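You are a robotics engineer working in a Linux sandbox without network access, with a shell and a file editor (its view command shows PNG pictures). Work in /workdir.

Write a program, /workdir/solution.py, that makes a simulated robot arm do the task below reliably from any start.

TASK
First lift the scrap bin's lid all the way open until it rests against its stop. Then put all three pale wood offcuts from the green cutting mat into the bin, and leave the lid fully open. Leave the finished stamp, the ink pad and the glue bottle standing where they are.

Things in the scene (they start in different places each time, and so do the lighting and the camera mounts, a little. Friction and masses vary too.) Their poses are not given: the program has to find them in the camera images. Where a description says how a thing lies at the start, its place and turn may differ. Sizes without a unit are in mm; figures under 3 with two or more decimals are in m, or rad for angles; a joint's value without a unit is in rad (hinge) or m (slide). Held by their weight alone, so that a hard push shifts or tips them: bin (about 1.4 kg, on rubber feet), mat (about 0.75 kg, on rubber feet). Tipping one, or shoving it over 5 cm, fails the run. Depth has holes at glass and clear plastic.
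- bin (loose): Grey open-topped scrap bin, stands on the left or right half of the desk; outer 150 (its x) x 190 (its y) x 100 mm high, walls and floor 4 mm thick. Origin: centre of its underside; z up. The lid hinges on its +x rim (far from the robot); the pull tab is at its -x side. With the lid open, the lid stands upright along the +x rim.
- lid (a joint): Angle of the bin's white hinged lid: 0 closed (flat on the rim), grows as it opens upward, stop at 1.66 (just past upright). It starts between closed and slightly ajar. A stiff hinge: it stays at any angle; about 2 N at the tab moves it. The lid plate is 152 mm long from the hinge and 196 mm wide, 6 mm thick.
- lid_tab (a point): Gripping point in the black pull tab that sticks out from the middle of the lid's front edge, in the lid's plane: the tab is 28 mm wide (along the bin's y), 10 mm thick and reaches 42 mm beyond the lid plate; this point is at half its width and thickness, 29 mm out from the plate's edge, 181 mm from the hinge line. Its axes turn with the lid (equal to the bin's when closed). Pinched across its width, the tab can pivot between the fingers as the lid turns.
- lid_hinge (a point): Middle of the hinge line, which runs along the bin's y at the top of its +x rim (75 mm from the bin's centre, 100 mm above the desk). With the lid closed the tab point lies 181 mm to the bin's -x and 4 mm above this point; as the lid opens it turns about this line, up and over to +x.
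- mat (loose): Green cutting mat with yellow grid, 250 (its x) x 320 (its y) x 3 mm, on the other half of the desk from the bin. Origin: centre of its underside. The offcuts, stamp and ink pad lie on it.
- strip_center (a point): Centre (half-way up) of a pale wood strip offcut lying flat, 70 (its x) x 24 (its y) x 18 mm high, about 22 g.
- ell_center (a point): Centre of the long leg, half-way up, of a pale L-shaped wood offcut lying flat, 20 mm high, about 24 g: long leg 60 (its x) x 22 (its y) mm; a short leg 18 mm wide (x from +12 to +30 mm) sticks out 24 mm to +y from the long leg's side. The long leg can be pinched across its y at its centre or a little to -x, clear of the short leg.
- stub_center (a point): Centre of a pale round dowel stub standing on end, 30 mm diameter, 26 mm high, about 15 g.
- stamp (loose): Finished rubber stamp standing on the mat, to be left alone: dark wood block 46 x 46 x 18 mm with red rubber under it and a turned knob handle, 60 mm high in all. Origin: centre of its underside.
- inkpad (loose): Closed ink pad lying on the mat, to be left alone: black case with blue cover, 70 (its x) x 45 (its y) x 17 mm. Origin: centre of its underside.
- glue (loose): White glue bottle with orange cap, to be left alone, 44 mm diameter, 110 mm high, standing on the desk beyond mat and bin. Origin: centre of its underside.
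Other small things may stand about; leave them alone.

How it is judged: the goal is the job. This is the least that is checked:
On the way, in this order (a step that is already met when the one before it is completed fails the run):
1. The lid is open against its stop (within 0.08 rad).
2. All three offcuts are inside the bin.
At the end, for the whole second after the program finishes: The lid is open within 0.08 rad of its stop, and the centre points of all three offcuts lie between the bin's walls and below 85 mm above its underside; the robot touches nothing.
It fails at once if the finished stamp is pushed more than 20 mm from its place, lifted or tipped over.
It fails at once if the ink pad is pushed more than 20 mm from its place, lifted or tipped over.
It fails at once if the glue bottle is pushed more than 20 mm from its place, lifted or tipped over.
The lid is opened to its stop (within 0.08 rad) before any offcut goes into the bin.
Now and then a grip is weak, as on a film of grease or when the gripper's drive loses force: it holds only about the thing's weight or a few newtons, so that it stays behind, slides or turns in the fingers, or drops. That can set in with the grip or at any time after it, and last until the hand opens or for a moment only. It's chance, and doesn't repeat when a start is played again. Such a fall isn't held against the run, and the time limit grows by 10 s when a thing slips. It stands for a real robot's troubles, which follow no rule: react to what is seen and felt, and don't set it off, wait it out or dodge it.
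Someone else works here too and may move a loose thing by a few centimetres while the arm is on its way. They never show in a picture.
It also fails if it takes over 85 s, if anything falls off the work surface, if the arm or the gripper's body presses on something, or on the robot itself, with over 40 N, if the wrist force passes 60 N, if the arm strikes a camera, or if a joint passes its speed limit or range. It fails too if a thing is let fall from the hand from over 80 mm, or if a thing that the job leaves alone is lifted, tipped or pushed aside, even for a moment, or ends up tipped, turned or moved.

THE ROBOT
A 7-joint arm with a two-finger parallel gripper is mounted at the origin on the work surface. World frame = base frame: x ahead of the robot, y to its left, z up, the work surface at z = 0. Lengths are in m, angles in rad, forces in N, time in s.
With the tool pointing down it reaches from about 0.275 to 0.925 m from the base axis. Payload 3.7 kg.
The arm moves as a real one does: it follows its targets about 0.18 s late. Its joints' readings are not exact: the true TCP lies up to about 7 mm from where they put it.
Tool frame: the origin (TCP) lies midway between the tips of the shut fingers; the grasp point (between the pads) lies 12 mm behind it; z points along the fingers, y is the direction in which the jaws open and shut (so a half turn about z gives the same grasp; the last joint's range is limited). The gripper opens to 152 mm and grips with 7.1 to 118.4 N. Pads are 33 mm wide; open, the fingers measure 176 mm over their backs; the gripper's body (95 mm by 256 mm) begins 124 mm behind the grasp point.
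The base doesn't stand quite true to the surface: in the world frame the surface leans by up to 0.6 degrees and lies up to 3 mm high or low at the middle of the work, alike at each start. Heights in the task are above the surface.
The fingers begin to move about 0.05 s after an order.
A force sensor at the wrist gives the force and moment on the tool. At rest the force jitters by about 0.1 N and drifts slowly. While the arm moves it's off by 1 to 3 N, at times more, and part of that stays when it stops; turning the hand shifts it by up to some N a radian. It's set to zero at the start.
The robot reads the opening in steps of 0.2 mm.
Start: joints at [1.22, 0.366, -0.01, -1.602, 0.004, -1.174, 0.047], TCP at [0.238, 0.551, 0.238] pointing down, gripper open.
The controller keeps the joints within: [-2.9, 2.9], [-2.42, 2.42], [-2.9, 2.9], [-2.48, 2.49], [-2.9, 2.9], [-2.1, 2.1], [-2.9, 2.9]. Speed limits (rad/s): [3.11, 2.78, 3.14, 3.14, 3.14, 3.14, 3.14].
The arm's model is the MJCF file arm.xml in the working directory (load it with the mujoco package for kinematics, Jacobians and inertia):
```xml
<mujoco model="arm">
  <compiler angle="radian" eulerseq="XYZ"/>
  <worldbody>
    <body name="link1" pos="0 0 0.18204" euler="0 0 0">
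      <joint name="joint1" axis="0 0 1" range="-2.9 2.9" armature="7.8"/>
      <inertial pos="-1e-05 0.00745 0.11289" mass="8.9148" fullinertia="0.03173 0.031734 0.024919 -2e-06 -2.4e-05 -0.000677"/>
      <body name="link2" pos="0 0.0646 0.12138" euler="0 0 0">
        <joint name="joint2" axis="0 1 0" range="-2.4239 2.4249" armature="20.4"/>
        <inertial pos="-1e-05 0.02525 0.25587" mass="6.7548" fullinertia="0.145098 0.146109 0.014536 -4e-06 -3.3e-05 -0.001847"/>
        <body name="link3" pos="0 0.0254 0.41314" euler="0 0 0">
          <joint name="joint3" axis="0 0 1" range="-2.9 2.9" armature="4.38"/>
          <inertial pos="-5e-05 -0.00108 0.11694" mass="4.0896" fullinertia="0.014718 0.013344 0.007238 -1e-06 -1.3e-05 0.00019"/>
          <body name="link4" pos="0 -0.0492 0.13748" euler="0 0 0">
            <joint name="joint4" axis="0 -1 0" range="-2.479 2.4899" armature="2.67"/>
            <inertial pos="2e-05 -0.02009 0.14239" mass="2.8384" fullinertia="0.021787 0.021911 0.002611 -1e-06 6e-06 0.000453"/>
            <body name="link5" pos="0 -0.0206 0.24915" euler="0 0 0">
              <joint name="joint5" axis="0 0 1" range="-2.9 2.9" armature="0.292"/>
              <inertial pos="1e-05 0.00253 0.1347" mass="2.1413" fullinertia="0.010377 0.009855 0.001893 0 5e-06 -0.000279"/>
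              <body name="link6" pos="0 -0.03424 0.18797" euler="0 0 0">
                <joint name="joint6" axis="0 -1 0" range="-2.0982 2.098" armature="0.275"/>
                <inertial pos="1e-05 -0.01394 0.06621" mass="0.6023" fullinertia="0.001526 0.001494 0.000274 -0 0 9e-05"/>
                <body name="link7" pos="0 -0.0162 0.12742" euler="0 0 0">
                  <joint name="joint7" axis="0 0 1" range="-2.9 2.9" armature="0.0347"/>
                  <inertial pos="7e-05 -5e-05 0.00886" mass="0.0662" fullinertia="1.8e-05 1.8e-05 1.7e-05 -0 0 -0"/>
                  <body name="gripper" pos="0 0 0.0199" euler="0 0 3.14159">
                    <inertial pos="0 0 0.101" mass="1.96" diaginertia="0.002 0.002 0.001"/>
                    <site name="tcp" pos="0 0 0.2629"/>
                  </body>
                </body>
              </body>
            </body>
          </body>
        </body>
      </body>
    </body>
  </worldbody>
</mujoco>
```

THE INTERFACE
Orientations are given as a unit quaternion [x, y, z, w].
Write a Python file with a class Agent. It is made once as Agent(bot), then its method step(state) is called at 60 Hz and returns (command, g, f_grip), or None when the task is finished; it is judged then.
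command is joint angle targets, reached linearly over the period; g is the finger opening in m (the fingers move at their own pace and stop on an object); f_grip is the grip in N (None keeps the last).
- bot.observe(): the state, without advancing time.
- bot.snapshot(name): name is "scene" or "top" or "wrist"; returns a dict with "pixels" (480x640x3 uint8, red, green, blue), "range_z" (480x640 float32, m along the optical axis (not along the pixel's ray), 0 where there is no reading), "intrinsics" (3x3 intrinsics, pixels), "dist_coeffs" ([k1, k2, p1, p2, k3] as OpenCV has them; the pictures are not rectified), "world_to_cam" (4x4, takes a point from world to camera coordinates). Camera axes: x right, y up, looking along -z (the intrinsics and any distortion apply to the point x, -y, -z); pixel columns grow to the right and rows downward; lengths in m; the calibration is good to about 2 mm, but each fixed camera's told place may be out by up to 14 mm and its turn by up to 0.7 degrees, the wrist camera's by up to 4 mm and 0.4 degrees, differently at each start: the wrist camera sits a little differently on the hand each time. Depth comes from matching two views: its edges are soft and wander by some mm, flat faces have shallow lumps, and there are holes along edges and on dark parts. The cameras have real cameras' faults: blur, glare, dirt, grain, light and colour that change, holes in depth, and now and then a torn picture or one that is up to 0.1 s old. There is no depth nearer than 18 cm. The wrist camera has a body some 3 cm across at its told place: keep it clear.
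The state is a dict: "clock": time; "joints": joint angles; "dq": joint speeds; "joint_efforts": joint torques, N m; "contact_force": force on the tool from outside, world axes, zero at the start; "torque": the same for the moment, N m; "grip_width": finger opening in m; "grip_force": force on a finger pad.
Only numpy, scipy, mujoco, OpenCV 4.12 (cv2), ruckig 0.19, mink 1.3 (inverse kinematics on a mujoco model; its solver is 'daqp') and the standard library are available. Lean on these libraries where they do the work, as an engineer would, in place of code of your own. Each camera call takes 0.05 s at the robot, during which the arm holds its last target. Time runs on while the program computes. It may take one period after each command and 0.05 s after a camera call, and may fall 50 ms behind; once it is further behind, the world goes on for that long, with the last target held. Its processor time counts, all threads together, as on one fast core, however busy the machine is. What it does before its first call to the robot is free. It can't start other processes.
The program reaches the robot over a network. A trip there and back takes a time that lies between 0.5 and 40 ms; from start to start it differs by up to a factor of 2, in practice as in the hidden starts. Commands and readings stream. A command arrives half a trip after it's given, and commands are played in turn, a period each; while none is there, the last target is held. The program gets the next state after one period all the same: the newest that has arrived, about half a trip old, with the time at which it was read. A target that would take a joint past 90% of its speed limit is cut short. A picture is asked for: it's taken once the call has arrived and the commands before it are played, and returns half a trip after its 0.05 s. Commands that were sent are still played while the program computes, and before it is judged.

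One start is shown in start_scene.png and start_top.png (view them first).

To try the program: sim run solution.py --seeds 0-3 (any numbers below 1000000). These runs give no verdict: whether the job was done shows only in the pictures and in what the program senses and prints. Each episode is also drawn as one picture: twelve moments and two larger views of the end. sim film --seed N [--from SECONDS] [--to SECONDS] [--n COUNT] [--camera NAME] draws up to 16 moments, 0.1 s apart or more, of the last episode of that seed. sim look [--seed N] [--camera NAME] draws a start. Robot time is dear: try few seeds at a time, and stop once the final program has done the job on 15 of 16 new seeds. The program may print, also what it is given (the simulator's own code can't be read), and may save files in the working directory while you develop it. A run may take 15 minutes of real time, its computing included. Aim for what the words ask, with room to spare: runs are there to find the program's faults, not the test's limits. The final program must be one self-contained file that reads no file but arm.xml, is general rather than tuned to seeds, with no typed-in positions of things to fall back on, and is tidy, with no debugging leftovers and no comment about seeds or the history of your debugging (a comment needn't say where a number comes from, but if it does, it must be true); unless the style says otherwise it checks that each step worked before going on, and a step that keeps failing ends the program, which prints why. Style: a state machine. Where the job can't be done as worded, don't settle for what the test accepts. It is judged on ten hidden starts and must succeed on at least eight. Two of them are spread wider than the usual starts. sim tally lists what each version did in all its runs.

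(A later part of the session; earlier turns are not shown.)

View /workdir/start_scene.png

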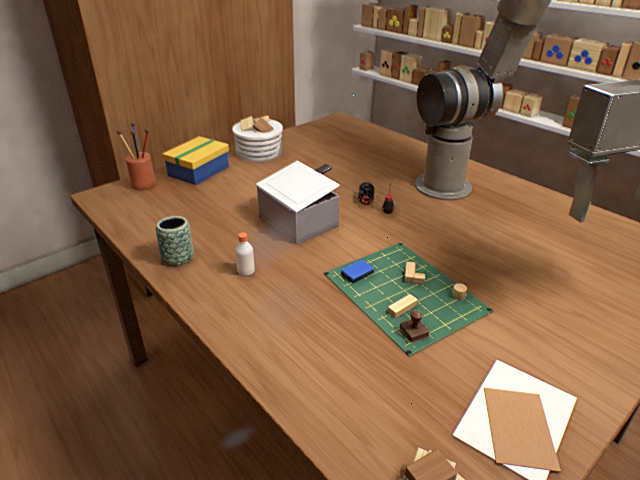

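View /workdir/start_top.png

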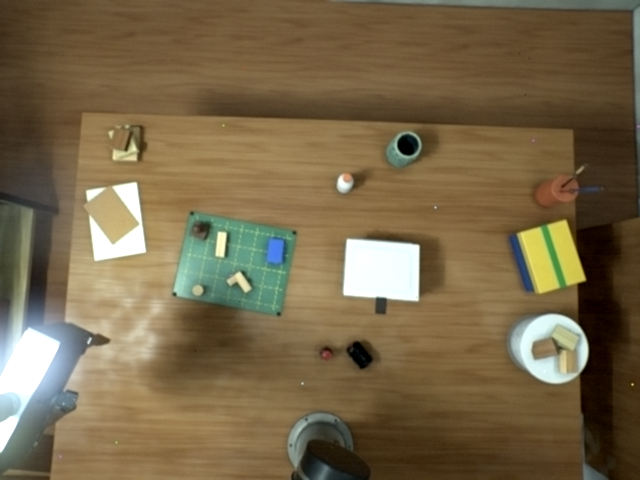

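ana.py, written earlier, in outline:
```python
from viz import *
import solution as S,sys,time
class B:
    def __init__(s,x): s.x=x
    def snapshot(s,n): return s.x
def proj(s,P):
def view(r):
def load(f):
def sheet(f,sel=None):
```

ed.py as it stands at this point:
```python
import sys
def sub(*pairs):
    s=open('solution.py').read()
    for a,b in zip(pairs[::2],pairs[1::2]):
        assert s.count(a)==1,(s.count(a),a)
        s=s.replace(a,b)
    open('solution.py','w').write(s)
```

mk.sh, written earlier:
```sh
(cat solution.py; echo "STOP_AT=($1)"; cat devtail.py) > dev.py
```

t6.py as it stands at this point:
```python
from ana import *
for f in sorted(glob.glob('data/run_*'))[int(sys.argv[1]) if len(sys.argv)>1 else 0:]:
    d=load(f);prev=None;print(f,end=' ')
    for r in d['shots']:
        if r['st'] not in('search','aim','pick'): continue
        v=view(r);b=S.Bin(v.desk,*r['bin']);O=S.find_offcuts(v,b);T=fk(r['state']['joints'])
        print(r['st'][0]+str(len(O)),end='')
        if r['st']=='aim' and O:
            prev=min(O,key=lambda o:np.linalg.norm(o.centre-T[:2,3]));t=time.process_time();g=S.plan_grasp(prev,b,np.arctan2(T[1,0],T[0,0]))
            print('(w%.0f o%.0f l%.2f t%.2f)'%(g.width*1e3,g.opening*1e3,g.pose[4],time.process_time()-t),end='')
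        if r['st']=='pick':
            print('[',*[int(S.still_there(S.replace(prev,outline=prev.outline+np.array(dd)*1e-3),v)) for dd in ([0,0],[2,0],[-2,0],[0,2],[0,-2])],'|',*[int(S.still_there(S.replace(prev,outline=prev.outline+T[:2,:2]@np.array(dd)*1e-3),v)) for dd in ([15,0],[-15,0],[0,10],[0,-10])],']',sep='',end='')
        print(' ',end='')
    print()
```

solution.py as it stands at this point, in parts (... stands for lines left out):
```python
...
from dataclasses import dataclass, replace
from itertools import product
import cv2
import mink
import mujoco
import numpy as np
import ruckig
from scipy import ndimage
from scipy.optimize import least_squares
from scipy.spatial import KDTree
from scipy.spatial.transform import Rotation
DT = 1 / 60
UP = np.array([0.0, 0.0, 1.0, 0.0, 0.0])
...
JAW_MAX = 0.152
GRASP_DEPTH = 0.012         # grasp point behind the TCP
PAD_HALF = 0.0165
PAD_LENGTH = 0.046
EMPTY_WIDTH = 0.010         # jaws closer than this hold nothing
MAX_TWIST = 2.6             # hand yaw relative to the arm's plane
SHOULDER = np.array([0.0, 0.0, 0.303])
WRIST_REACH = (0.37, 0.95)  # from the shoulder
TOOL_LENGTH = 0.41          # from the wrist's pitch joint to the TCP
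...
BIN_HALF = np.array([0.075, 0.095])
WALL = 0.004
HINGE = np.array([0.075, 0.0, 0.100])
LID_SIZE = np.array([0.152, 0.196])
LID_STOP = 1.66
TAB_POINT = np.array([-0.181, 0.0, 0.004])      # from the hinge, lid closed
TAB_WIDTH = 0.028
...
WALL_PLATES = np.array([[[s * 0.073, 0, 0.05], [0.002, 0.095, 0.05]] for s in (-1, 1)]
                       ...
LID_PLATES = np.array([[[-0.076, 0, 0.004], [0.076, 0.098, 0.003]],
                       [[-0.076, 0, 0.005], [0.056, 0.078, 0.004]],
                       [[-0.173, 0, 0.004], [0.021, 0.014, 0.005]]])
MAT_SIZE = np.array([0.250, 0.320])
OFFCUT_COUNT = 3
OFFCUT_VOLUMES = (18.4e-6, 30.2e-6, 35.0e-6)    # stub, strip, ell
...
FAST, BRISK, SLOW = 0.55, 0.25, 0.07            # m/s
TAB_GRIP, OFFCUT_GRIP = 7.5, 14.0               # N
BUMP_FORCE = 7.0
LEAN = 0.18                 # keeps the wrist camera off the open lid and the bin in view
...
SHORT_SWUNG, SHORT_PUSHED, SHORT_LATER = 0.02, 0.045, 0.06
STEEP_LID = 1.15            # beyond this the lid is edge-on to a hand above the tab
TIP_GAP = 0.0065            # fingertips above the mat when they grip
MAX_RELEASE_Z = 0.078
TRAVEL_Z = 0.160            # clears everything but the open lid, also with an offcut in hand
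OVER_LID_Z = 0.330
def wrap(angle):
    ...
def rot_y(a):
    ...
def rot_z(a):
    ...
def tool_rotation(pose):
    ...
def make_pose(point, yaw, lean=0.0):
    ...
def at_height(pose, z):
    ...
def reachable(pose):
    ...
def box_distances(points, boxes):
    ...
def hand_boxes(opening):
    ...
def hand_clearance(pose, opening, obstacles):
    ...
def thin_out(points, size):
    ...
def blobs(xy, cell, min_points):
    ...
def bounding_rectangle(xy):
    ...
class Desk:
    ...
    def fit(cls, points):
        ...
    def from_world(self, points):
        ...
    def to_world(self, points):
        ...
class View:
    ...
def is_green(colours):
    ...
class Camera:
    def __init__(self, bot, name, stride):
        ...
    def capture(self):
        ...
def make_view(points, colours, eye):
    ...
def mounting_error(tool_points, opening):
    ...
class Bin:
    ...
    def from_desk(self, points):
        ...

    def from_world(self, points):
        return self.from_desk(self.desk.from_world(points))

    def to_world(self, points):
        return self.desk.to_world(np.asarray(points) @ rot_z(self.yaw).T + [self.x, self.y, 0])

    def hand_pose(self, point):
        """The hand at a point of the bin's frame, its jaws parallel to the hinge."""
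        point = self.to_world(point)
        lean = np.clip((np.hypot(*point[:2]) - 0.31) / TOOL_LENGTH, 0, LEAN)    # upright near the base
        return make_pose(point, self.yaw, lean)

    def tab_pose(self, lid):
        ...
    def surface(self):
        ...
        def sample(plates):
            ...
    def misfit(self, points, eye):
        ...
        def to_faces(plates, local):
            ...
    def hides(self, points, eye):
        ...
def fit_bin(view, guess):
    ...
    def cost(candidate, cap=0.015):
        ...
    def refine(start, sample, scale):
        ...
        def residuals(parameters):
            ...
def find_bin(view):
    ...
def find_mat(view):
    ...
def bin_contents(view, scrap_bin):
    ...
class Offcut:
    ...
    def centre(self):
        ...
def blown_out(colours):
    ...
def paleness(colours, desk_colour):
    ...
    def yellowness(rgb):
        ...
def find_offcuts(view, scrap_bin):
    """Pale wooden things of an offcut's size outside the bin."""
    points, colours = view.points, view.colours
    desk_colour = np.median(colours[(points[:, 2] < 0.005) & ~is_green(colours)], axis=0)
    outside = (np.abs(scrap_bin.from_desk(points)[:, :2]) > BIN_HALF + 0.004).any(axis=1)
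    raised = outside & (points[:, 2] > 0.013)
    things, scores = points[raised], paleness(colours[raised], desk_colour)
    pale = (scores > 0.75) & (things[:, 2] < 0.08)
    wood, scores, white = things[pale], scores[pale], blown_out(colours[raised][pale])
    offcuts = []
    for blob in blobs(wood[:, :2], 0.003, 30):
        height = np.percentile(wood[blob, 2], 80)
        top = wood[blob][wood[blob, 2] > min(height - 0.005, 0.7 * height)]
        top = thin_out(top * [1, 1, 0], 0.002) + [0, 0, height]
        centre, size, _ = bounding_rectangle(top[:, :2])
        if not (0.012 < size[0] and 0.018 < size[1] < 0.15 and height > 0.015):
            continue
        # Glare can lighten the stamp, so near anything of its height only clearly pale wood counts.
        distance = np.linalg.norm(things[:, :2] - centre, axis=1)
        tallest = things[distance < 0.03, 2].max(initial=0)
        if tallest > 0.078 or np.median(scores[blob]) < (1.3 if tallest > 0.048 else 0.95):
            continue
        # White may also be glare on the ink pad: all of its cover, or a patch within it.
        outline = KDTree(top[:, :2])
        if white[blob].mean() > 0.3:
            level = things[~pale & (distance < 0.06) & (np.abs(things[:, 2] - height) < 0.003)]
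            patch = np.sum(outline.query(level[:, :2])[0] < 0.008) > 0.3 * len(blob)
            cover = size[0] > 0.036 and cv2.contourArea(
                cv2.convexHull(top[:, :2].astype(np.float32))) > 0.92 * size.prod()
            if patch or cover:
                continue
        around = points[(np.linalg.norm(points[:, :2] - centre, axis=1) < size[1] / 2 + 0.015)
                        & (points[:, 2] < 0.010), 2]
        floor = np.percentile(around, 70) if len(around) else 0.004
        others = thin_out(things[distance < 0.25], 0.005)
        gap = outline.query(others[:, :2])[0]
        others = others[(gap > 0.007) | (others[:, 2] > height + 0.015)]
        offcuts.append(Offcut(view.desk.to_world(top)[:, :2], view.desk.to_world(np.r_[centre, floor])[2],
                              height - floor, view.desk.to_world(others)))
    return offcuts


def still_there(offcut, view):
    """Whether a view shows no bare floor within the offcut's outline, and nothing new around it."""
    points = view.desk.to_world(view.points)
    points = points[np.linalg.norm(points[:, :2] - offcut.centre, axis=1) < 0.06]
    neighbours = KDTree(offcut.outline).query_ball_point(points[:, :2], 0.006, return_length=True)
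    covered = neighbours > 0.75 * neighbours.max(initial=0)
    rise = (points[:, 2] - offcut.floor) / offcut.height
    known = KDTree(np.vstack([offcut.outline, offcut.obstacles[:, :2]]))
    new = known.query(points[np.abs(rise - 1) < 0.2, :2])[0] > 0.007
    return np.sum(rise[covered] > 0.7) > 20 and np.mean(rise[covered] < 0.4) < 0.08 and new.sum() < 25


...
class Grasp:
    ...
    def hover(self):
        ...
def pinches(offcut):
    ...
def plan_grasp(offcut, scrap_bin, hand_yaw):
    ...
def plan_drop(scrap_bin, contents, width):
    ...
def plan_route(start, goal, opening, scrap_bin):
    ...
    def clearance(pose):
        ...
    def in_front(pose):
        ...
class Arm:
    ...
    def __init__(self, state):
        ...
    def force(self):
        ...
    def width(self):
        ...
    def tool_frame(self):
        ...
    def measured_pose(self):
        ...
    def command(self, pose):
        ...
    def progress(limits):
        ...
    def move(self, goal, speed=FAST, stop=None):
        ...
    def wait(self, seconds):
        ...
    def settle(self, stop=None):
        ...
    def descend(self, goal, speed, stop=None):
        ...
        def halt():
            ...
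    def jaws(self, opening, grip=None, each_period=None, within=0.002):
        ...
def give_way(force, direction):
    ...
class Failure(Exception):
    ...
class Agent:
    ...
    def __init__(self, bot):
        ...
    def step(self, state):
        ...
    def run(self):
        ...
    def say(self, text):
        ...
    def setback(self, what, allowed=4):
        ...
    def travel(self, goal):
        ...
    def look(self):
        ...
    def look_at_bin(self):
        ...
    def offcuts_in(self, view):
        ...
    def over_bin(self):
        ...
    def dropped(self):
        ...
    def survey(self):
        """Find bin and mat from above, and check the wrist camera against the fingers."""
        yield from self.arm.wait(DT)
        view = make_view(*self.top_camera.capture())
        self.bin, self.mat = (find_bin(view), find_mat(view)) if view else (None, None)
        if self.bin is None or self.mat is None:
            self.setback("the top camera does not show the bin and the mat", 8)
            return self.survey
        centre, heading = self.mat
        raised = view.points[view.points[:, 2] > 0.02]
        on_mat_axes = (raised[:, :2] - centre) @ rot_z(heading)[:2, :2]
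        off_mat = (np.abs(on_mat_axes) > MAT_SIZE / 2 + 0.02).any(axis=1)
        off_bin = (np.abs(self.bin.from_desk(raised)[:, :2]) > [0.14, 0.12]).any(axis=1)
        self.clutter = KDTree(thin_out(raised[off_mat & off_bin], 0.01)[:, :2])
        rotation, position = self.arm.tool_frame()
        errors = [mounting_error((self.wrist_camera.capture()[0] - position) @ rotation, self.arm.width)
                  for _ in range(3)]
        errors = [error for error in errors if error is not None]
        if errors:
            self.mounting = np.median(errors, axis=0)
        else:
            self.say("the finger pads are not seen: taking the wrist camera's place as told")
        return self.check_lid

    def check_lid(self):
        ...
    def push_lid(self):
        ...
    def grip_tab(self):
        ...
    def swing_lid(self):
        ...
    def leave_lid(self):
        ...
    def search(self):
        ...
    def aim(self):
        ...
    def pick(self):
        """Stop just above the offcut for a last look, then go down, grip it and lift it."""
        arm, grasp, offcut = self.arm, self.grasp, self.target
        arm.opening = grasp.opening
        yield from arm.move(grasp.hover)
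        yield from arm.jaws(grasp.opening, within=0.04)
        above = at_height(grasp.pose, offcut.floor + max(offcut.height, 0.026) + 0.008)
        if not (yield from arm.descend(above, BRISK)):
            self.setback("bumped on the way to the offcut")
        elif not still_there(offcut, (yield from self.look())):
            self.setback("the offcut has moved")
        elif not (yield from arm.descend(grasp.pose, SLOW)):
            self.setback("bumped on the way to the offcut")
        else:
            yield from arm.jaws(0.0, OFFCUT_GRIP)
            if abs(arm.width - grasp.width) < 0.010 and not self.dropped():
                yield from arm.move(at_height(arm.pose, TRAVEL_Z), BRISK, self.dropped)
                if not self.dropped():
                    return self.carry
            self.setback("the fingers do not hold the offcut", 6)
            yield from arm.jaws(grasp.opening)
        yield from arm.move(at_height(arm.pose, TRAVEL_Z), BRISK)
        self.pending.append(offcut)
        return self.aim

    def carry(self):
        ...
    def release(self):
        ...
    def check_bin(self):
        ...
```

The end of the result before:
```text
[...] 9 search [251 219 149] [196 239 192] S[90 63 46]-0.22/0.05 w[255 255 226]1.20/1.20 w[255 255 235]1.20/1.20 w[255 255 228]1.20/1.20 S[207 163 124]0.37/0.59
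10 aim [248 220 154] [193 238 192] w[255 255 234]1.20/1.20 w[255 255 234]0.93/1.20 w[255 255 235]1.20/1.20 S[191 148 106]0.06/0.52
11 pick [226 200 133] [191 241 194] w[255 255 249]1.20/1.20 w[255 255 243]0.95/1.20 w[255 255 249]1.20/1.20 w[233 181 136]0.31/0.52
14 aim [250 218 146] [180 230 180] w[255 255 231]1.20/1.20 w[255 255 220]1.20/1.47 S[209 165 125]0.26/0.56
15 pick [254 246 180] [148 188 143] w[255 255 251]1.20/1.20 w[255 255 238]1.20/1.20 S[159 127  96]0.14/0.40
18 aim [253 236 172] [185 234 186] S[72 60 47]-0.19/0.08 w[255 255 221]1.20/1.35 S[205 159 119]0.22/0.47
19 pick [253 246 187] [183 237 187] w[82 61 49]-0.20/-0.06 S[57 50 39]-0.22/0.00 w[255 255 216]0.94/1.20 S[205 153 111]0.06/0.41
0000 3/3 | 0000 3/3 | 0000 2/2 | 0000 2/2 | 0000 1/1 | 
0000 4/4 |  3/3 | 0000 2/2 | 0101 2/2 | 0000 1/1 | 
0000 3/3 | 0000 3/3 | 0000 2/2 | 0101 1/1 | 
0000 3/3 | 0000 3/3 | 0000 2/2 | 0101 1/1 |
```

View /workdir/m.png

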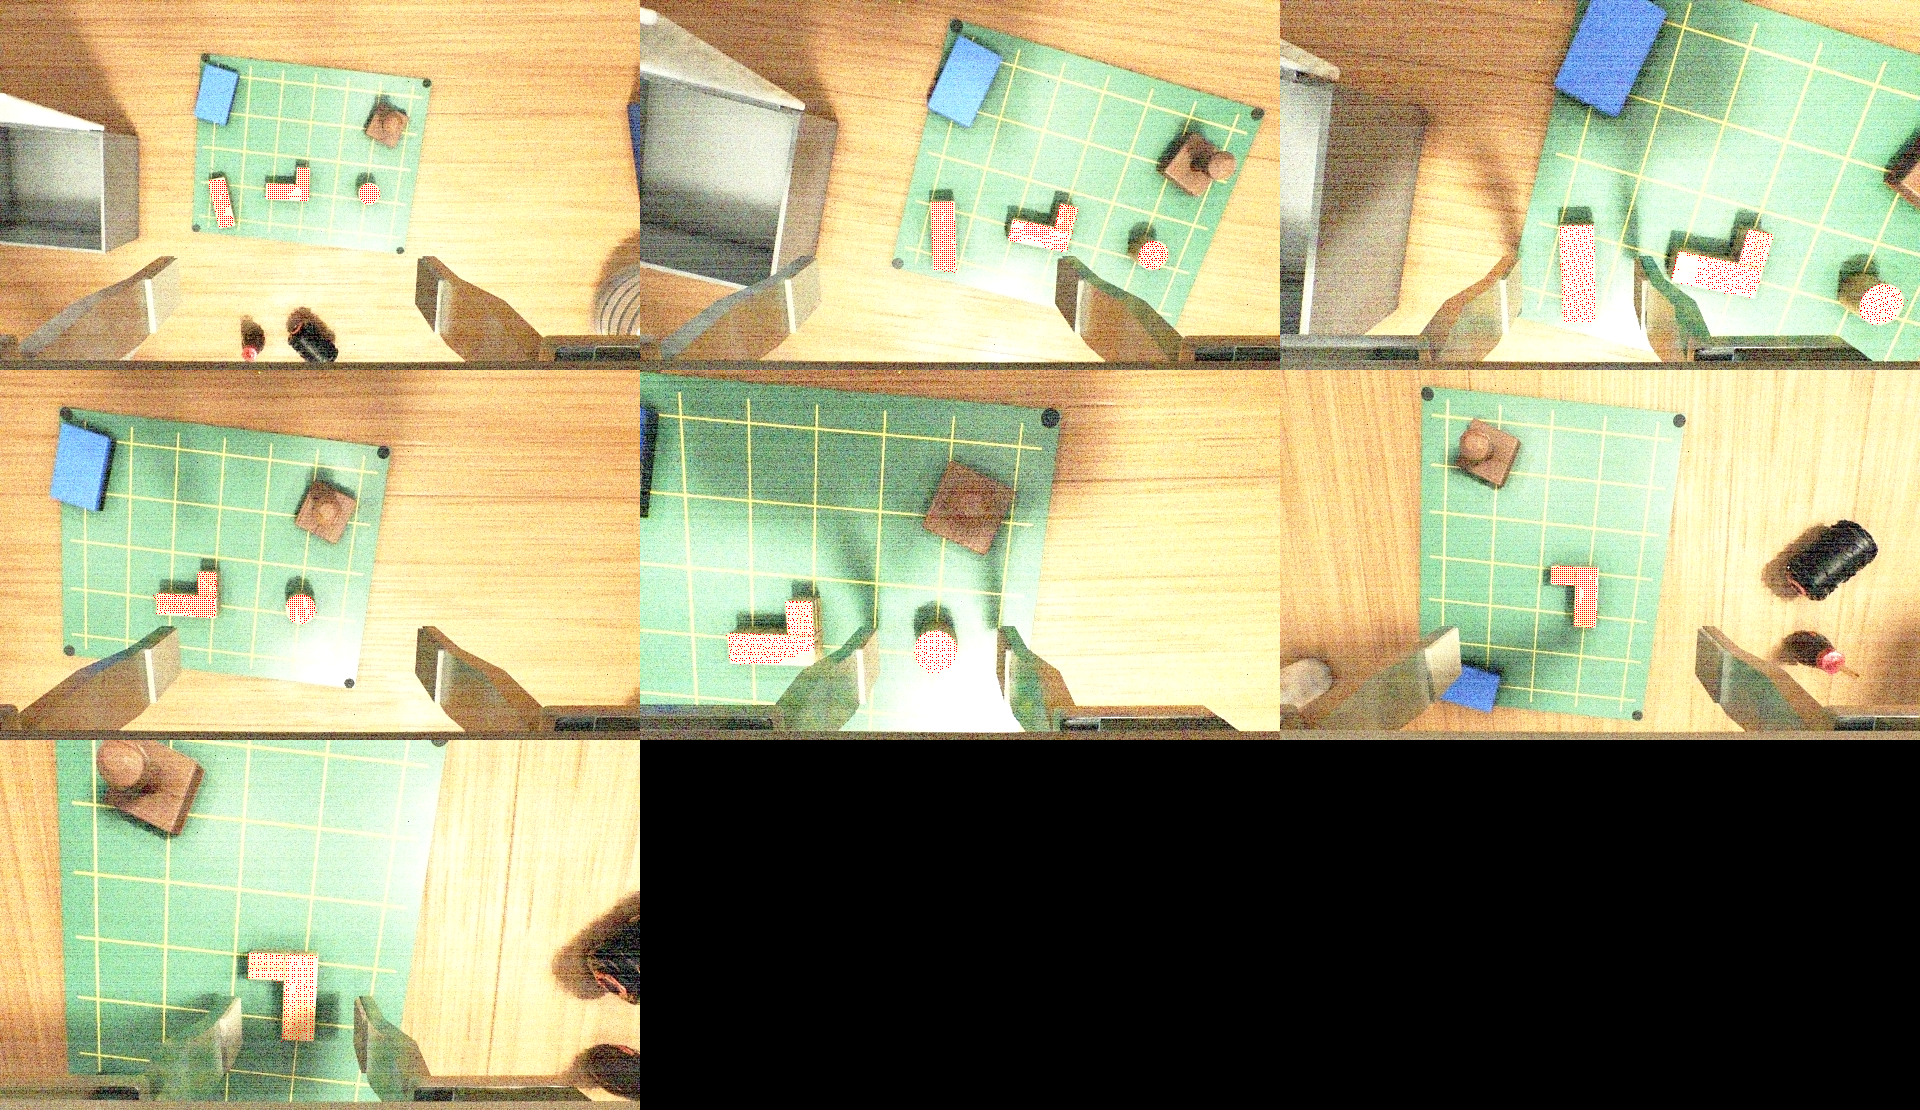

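```bash
cd /workdir; export OPENBLAS_NUM_THREADS=1; cat > t10.py <<'E'
from ana import *
from scipy.spatial import KDTree
def st(offcut,view):
    points = view.desk.to_world(view.points)
    points = points[np.linalg.norm(points[:, :2] - offcut.centre, axis=1) < 0.06]
    nb = KDTree(offcut.outline).query_ball_point(points[:, :2], 0.006, return_length=True)
    c = nb > 0.75 * nb.max(initial=0);rise = (points[:, 2] - offcut.floor) / offcut.height
    new = KDTree(np.vstack([offcut.outline, offcut.obstacles[:, :2]])).query(points[np.abs(rise - 1) < 0.2, :2])[0] > 0.007
    return [np.sum(rise[c]>.7),np.mean(rise[c]<.4),new.sum()]
for f in sorted(glob.glob('data/run_*'))+['old/run_258511.pkl','old/run_98104482.pkl']:
    for r in load(f)['shots']:
        if r['st'] not in('aim','pick'): continue
        v=view(r);T=fk(r['state']['joints'])
        if r['st']=='aim': prev=min(S.find_offcuts(v,S.Bin(v.desk,*r['bin'])),key=lambda o:np.linalg.norm(o.centre-T[:2,3]));continue
        g=lambda L:np.array([st(S.replace(prev,outline=prev.outline+T[:2,:2]@np.array(d)*1e-3),v) for d in L])
        print(g([[0,0]])[0],g([[3,0],[-3,0],[0,3],[0,-3]]).max(0)[1:],g([[15,0],[-15,0],[0,12],[0,-12]])[:,1:].round(2).ravel())
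E
python t10.py
```

```text
[422.   0.   0.] [0.0248 0.    ] [  0.25  90.     0.01  94.     0.27 145.     0.42 223.  ]
[190.   0.   0.] [0.094 0.   ] [  0.59 107.     0.   115.     0.32  48.     0.31  84.  ]
[173.   0.   0.] [0.1038 0.    ] [  0.63 120.     0.   117.     0.31  57.     0.36  89.  ]
[452.   0.   0.] [0.0902 0.    ] [  0.51 120.     0.08 184.     0.25 122.     0.21 194.  ]
[512.       0.0169   0.    ] [0.0698 0.    ] [  0.29 117.     0.   114.     0.34 160.     0.28  94.  ]
[191.   0.   0.] [0.0622 0.    ] [  0.61 107.     0.01 114.     0.35  70.     0.23  75.  ]
[274.   0.   0.] [0.0286 0.    ] [  0.28  89.     0.02  90.     0.44 165.     0.35 222.  ]
[479.   0.   0.] [0.0278 0.    ] [  0.2   77.     0.01 109.     0.48 205.     0.28 185.  ]
[51.  0.  0.] [0.2342 2.    ] [  0.92 119.     0.   106.     0.25  90.     0.63  54.  ]
[396.   0.   0.] [0.0455 0.    ] [  0.51 148.     0.18 214.     0.38 154.     0.11 151.  ]
[436.   0.   0.] [0.029 0.   ] [  0.23  94.     0.    94.     0.4  175.     0.35 212.  ]
[328.   0.   0.] [0.0469 0.    ] [  0.3  133.     0.   135.     0.34 133.     0.35 106.  ]
[184.       0.0306   0.    ] [0.1351 0.    ] [  0.61 125.     0.   101.     0.22  66.     0.42  84.  ]
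[169.   0.   0.] [0.0354 0.    ] [  0.57  87.     0.03 122.     0.41  86.     0.21  68.  ]
[424.   0.   0.] [0.0178 0.    ] [  0.21  83.     0.02 100.     0.45 215.     0.27 209.  ]
[399.   0.   0.] [0.0024 0.    ] [  0.39 162.     0.12 232.     0.38 155.     0.15 182.  ]
[131.   0.   0.] [0. 0.] [  0.52 110.     0.06 120.     0.34  58.     0.14  78.  ]
[145.   0.   0.] [0.0633 0.    ] [  0.63 107.     0.   137.     0.24  63.     0.28  94.  ]
[399.   0.   0.] [0.0373 0.    ] [  0.31 136.     0.   168.     0.36 179.     0.24 119.  ]
[438.   0.   0.] [0.0366 0.    ] [  0.34 114.     0.01 162.     0.33 159.     0.25 119.  ]
[411.   0.   0.] [0. 0.] [  0.21  85.     0.02 123.     0.35 193.     0.46 219.  ]
```

```bash
cd /workdir; export OPENBLAS_NUM_THREADS=1; sed -i 's/< 0.4) < 0.08 and new.sum() < 25/< 0.4) < 0.3 and new.sum() < 25/' solution.py; mv data/run_* old/; sh mk.sh ""; (echo "PLAN=[dict(carry=(1,.245)),dict(carry=(0,.235))]"; cat faults.py; cat <<'E'
_A3=Agent
class Agent(_A3):
    n=0
    def pick(s):
        s.n+=1
        if s.n==1:
            d=tool_rotation(s.grasp.pose)[:,1]*0.03; s.grasp.pose[:3]+=d; s.target.outline=s.target.outline+d[:2]; s.target.obstacles=s.target.obstacles+d
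        return (yield from _A3.pick(s))
E
) >> dev.py; sim run dev.py --seeds 508,514 | cut -c1-200
```

```text
seed 508: ran (76.96 s, 0.23 s of it while the program computed)
  peaks (forces smoothed over 0.04 s; joint_speed as a share of its limit): {'wrist_N': 12.46, 'joint_speed': 0.74}; upsets: ['bin was moved 34 mm at 4.8 s']
  printed:
    data/run_11557199.pkl
    [  3.8 s] lid at 0.04 rad
    [  5.7 s] the bin has moved
    [ 17.6 s] lid at 1.66 rad
    [ 20.1 s] 3 offcut(s) in sight
    [ 23.9 s] the offcut has moved
    [ 25.3 s] the offcut needs another approach
    inject carry 31.2583
    [ 32.0 s] the offcut slipped out of the fingers
    [ 32.9 s] 0 in the bin (0 cm3), lid at 1.65 rad
    [ 35.6 s] 3 offcut(s) in sight
    [ 47.9 s] 1 in the bin (28 cm3), lid at 1.65 rad
    [ 61.8 s] 2 in the bin (48 cm3), lid at 1.66 rad
    [ 75.5 s] 3 in the bin (96 cm3), lid at 1.66 rad
    [ 75.5 s] done: the lid is open and the offcuts are in the bin
    survey@0.0 check_lid@0.0 grip_tab@3.8 grip_tab@5.7 swing_lid@8.7 leave_lid@14.8 check_lid@15.8 search@17.6 aim@20.1 pick@21.8 aim@24.9 pick@26.3 carry@30.5 check_bin@32.0 search@32.9 aim@35.6 pick
    mount [-4.2  1.8  0.6]
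seed 514: ran (78.52 s, 0.27 s of it while the program computed)
  peaks (forces smoothed over 0.04 s; joint_speed as a share of its limit): {'wrist_N': 7.59, 'joint_speed': 0.55}
  printed:
    data/run_11557205.pkl
    [  3.1 s] lid at 0.01 rad
    [ 16.2 s] lid at 1.66 rad
    [ 18.2 s] 3 offcut(s) in sight
    [ 21.8 s] the offcut has moved
    [ 34.8 s] 1 in the bin (34 cm3), lid at 1.66 rad
    [ 37.2 s] the offcut needs another approach
    inject carry 43.1333
    [ 43.9 s] the offcut slipped out of the fingers
    [ 44.6 s] 1 in the bin (35 cm3), lid at 1.66 rad
    [ 46.9 s] 2 offcut(s) in sight
    [ 59.1 s] 2 in the bin (64 cm3), lid at 1.66 rad
    [ 63.8 s] the offcut has moved
    [ 67.6 s] the offcut has moved
    [ 71.5 s] the offcut has moved
    [ 75.5 s] giving up: the offcut has moved (5 times)
    survey@0.0 check_lid@0.0 grip_tab@3.1 swing_lid@6.9 leave_lid@13.2 check_lid@14.2 search@16.2 aim@18.2 pick@19.9 aim@22.8 pick@24.0 carry@28.4 release@30.6 check_bin@33.8 aim@34.8 pick@38.0 carry@
    mount [ 1.  -0.3  0.7]
seed 508 drawn, picture: /workdir/pics/film_25_508.png
seed 514 drawn, picture: /workdir/pics/film_25_514.png
2 run
```

```bash
cd /workdir; export OPENBLAS_NUM_THREADS=1; python ana.py 11557205 15 16 17 18 19 20 21 22 23 24 25 26; python t10.py 2>&1 | head -16 | cut -c1-60
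```

View /workdir/m.png

```text
15 aim offcut [ 0.5339 -0.1963] [0.0268 0.0295] h 0.0259 floor 0.0007
15 aim offcut [ 0.6168 -0.1658] [0.0253 0.0693] h 0.0182 floor -0.0005
16 aim offcut [ 0.534  -0.1963] [0.027  0.0274] h 0.0261 floor 0.0007
16 aim offcut [ 0.6168 -0.1654] [0.0249 0.0703] h 0.0182 floor -0.0005
17 pick offcut [ 0.534  -0.1963] [0.027  0.0274] h 0.0261 floor 0.0015
17 pick offcut [ 0.6169 -0.1657] [0.0251 0.0706] h 0.0182 floor 0.0002
18 check_bin [ 0.6068  0.1631 -0.0387  1.6592] vol 34.6 t 0.09 0.008104737503232474 [0.0184 0.0062]
19 search offcut [ 0.617  -0.1658] [0.0247 0.0692] h 0.0176 floor -0.0008
19 search offcut [0.6    0.0358] [0.0254 0.0318] h 0.0258 floor -0.0040
20 aim offcut [ 0.6175 -0.1657] [0.0246 0.0727] h 0.0182 floor -0.0006
20 aim offcut [0.5987 0.0358] [0.0276 0.0288] h 0.0259 floor -0.0036
21 pick offcut [ 0.6173 -0.1655] [0.024  0.0701] h 0.0182 floor 0.0000
21 pick offcut [0.6001 0.0312] [0.0182 0.0282] h 0.0259 floor -0.0031
22 carry [ 0.6072  0.1631 -0.0397  1.6591] vol 32.5 t 0.09 0.006243331380106712 [0.0162 0.0057]
23 check_bin [ 0.6069  0.1632 -0.0386  1.6584] vol 63.1 t 0.12 0.007947264618145409 [0.0182 0.0062]
24 aim offcut [0.5988 0.0333] [0.0262 0.0285] h 0.0261 floor -0.0041
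25 pick offcut [0.5983 0.0333] [0.0273 0.0275] h 0.0260 floor -0.0033
26 aim offcut [0.599  0.0328] [0.0266 0.0277] h 0.0262 floor -0.0040
[2.     0.5161 0.    ] [0.7143 0.    ] [0.86 0.   1.   0.   
[142.   0.   0.] [0.0533 0.    ] [  0.72 102.     0.   129. 
[301.   0.   0.] [0.0192 0.    ] [  0.22  65.     0.02 110. 
[186.   0.   0.] [0. 0.] [  0.48 106.     0.33 101.     0.11
[329.   0.   0.] [0.003 0.   ] [  0.31 115.     0.02 172.   
[88.  0.  0.] [0.046 0.   ] [ 0.64 64.    0.1  64.    0.7   
[396.   0.   0.] [0.0255 0.    ] [  0.25  70.     0.01  98. 
[158.   0.   0.] [0.0465 0.    ] [  0.57 117.     0.01 120. 
[529.   0.   0.] [0.02 0.  ] [  0.21  78.     0.02  89.     
[145.   0. 193.] [  0.1122 199.    ] [  0.52 225.     0.   3
[120.   0. 188.] [  0.016 200.   ] [  0.53 237.     0.   350
[158.   0. 197.] [  0.0387 204.    ] [  0.46 210.     0.   3
[143.   0. 183.] [  0.1214 191.    ] [  0.51 210.     0.   3
[169.   0.   0.] [0.0354 0.    ] [  0.57  87.     0.03 122. 
[424.   0.   0.] [0.0178 0.    ] [  0.21  83.     0.02 100. 
[399.   0.   0.] [0.0024 0.    ] [  0.39 162.     0.12 232.
```

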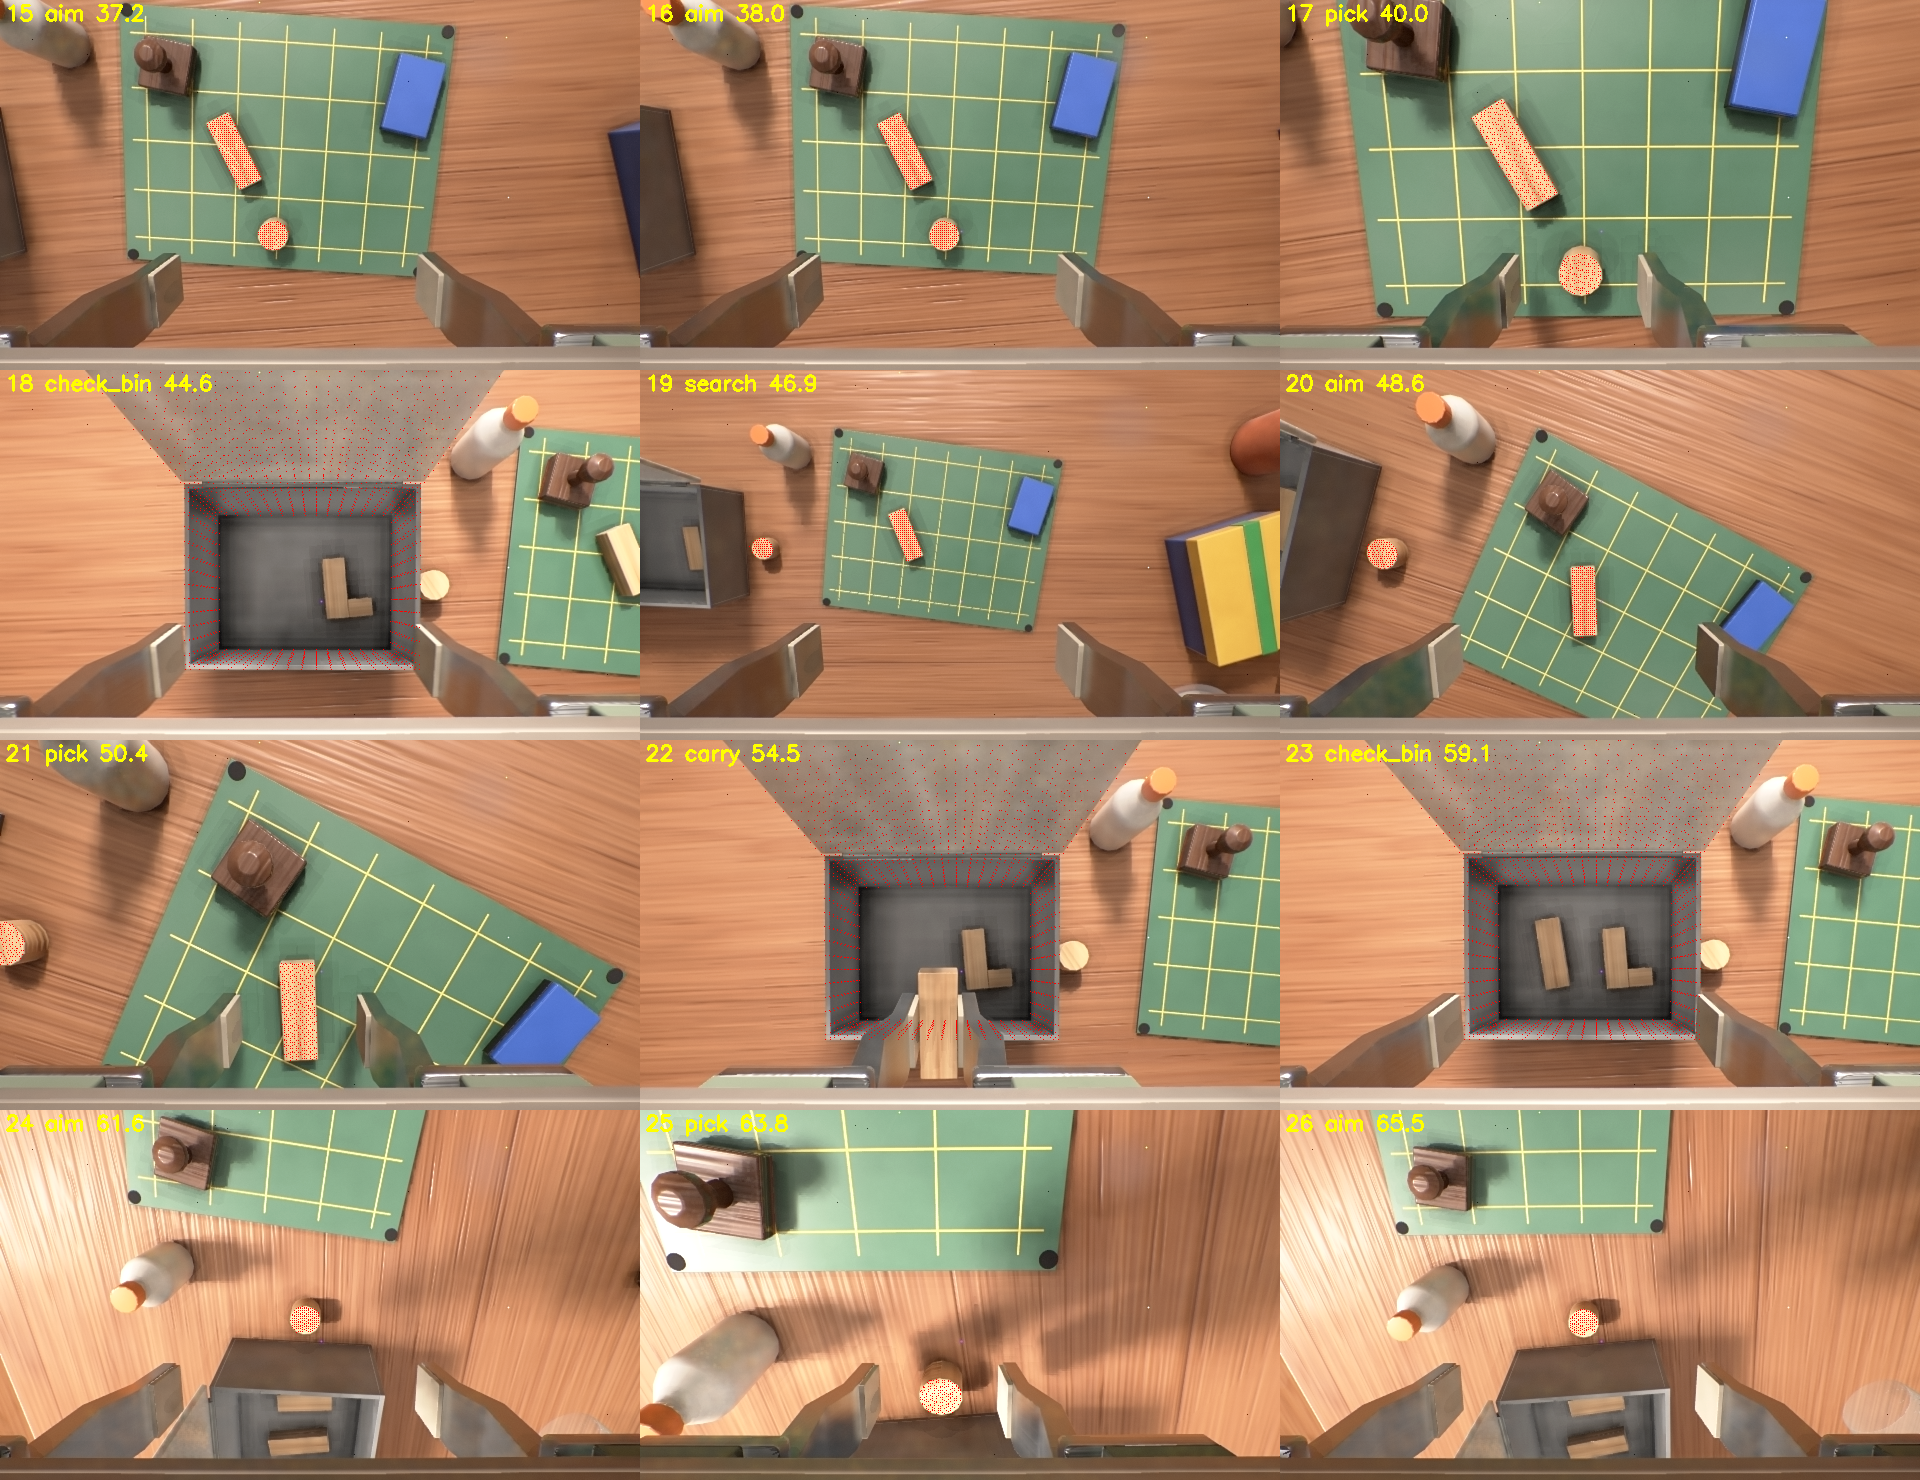

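```bash
cd /workdir; export OPENBLAS_NUM_THREADS=1; cat > e14.py <<'E'
from ed import sub
sub('def still_there(offcut, view):','def still_there(offcut, view, scrap_bin):',
'''    points = view.desk.to_world(view.points)
    points = points[np''','''    points = view.desk.to_world(view.points[scrap_bin.outside(view.points, 0.008)])
    points = points[np''',
'''    outside = (np.abs(scrap_bin.from_desk(points)[:, :2]) > BIN_HALF + 0.004).any(axis=1)
    raised = outside & (points[:, 2] > 0.013)
''','''    raised = scrap_bin.outside(points, 0.004) & (points[:, 2] > 0.013)
''',
'''    def hand_pose(self''','''    def outside(self, points, margin):
        """Which desk-frame points lie beyond the walls by more than the margin."""
        return (np.abs(self.from_desk(points)[:, :2]) > BIN_HALF + margin).any(axis=1)

    def hand_pose(self''',
'''        off_bin = (np.abs(self.bin.from_desk(raised)[:, :2]) > [0.14, 0.12]).any(axis=1)
''','''        off_bin = self.bin.outside(raised, np.array([0.065, 0.025]))       # the tab sticks out along x
''',
'(yield from self.look())):','(yield from self.look()), self.bin):')
E
python e14.py; sh mk.sh ""; (echo "PLAN=[dict(carry=(1,.245)),dict(carry=(0,.235))]"; cat faults.py) >> dev.py; sim run dev.py --seeds 514 | cut -c1-200
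```

```text
seed 514: ran (75.67 s, 0.07 s of it while the program computed)
  peaks (forces smoothed over 0.04 s; joint_speed as a share of its limit): {'wrist_N': 9.22, 'joint_speed': 0.57}
  printed:
    data/run_13418229.pkl
    [  3.0 s] lid at 0.01 rad
    [ 16.1 s] lid at 1.66 rad
    [ 18.2 s] 3 offcut(s) in sight
    [ 23.4 s] the fingers do not hold the offcut
    [ 36.8 s] 1 in the bin (34 cm3), lid at 1.66 rad
    inject carry 44.0333
    [ 44.8 s] the offcut slipped out of the fingers
    [ 45.5 s] 1 in the bin (36 cm3), lid at 1.66 rad
    [ 47.9 s] 2 offcut(s) in sight
    [ 59.9 s] 2 in the bin (66 cm3), lid at 1.66 rad
    [ 74.2 s] 3 in the bin (80 cm3), lid at 1.66 rad
    [ 74.2 s] done: the lid is open and the offcuts are in the bin
    survey@0.0 check_lid@0.0 grip_tab@3.0 swing_lid@6.8 leave_lid@13.0 check_lid@14.0 search@16.1 aim@18.2 pick@19.6 aim@24.5 pick@26.1 carry@30.4 release@32.6 check_bin@35.8 aim@36.8 pick@39.1 carry@
    mount [ 1.  -0.3  0.7]
seed 514 drawn, picture: /workdir/pics/film_26_514.png
1 run
```

```bash
cd /workdir; md5sum solution.py; sim run solution.py --seeds 2000-2007 | tee f1.txt | grep -v "in the bin (\|in sight"
```

```text
86c6220d236891d6d13c6956a0d4573c  solution.py
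seed 2000: ran (62.75 s, 0.28 s of it while the program computed)
  peaks (forces smoothed over 0.04 s; joint_speed as a share of its limit): {'wrist_N': 7.63, 'joint_speed': 0.45}; upsets: ['bin was moved 18 mm at 4.3 s']
  printed:
    [  3.8 s] lid at 0.19 rad
    [  5.6 s] the bin has moved
    [ 17.5 s] lid at 1.65 rad
    [ 21.4 s] the offcut needs another approach
    [ 61.3 s] done: the lid is open and the offcuts are in the bin
seed 2001: ran (58.72 s, 0.24 s of it while the program computed)
  peaks (forces smoothed over 0.04 s; joint_speed as a share of its limit): {'wrist_N': 8.25, 'joint_speed': 0.74}
  printed:
    [  0.0 s] the top camera does not show the bin and the mat
    [  0.3 s] the top camera does not show the bin and the mat
    [  3.9 s] lid at 0.17 rad
    [ 16.1 s] lid at 1.66 rad
    [ 57.2 s] done: the lid is open and the offcuts are in the bin
seed 2002: ran (60.03 s, 0.15 s of it while the program computed)
  peaks (forces smoothed over 0.04 s; joint_speed as a share of its limit): {'wrist_N': 7.81, 'joint_speed': 0.72}
  printed:
    [  3.8 s] lid at 0.23 rad
    [ 15.8 s] lid at 1.66 rad
    [ 58.5 s] done: the lid is open and the offcuts are in the bin
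seed 2003: ran (59.75 s, 0.38 s of it while the program computed)
  peaks (forces smoothed over 0.04 s; joint_speed as a share of its limit): {'wrist_N': 8.63, 'joint_speed': 0.72}
  printed:
    [  3.9 s] lid at 0.22 rad
    [ 15.9 s] lid at 1.65 rad
    [ 58.3 s] done: the lid is open and the offcuts are in the bin
seed 2004: ran (61.79 s, 0.05 s of it while the program computed)
  peaks (forces smoothed over 0.04 s; joint_speed as a share of its limit): {'wrist_N': 7.49, 'joint_speed': 0.43}; upsets: ['bin was moved 35 mm at 4.2 s']
  printed:
    [  3.6 s] lid at 0.15 rad
    [  5.4 s] the bin has moved
    [ 17.7 s] lid at 1.65 rad
    [ 60.3 s] done: the lid is open and the offcuts are in the bin
seed 2005: ran (61.0 s, 0.06 s of it while the program computed)
  peaks (forces smoothed over 0.04 s; joint_speed as a share of its limit): {'wrist_N': 7.2, 'joint_speed': 0.67}; upsets: ['bin was moved 27 mm at 4.0 s']
  printed:
    [  2.9 s] lid at 0.19 rad
    [  4.6 s] the bin has moved
    [ 17.3 s] lid at 1.65 rad
    [ 59.5 s] done: the lid is open and the offcuts are in the bin
seed 2006: ran (60.67 s)
  peaks (forces smoothed over 0.04 s; joint_speed as a share of its limit): {'wrist_N': 8.82, 'joint_speed': 0.7}; upsets: ['bin was moved 24 mm at 3.2 s']
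  printed:
    [  2.6 s] lid at 0.06 rad
    [  4.5 s] the bin has moved
    [ 16.2 s] lid at 1.66 rad
    [ 59.2 s] done: the lid is open and the offcuts are in the bin
seed 2007: ran (67.28 s, 0.2 s of it while the program computed)
  peaks (forces smoothed over 0.04 s; joint_speed as a share of its limit): {'wrist_N': 8.2, 'joint_speed': 0.46}; upsets: ['bin was moved 34 mm at 4.3 s']
  printed:
    [  3.7 s] lid at 0.05 rad
    [  5.5 s] the bin has moved
    [ 17.5 s] lid at 1.66 rad
    [ 52.8 s] the fingers do not hold the offcut
    [ 65.8 s] done: the lid is open and the offcuts are in the bin
seed 2000 drawn, picture: /workdir/pics/film_34_2000.png
seed 2001 drawn, picture: /workdir/pics/film_34_2001.png
seed 2002 drawn, picture: /workdir/pics/film_34_2002.png
seed 2003 drawn, picture: /workdir/pics/film_34_2003.png
seed 2004 drawn, picture: /workdir/pics/film_34_2004.png
seed 2005 drawn, picture: /workdir/pics/film_34_2005.png
seed 2006 drawn, picture: /workdir/pics/film_34_2006.png
seed 2007 drawn, picture: /workdir/pics/film_34_2007.png
8 run
```

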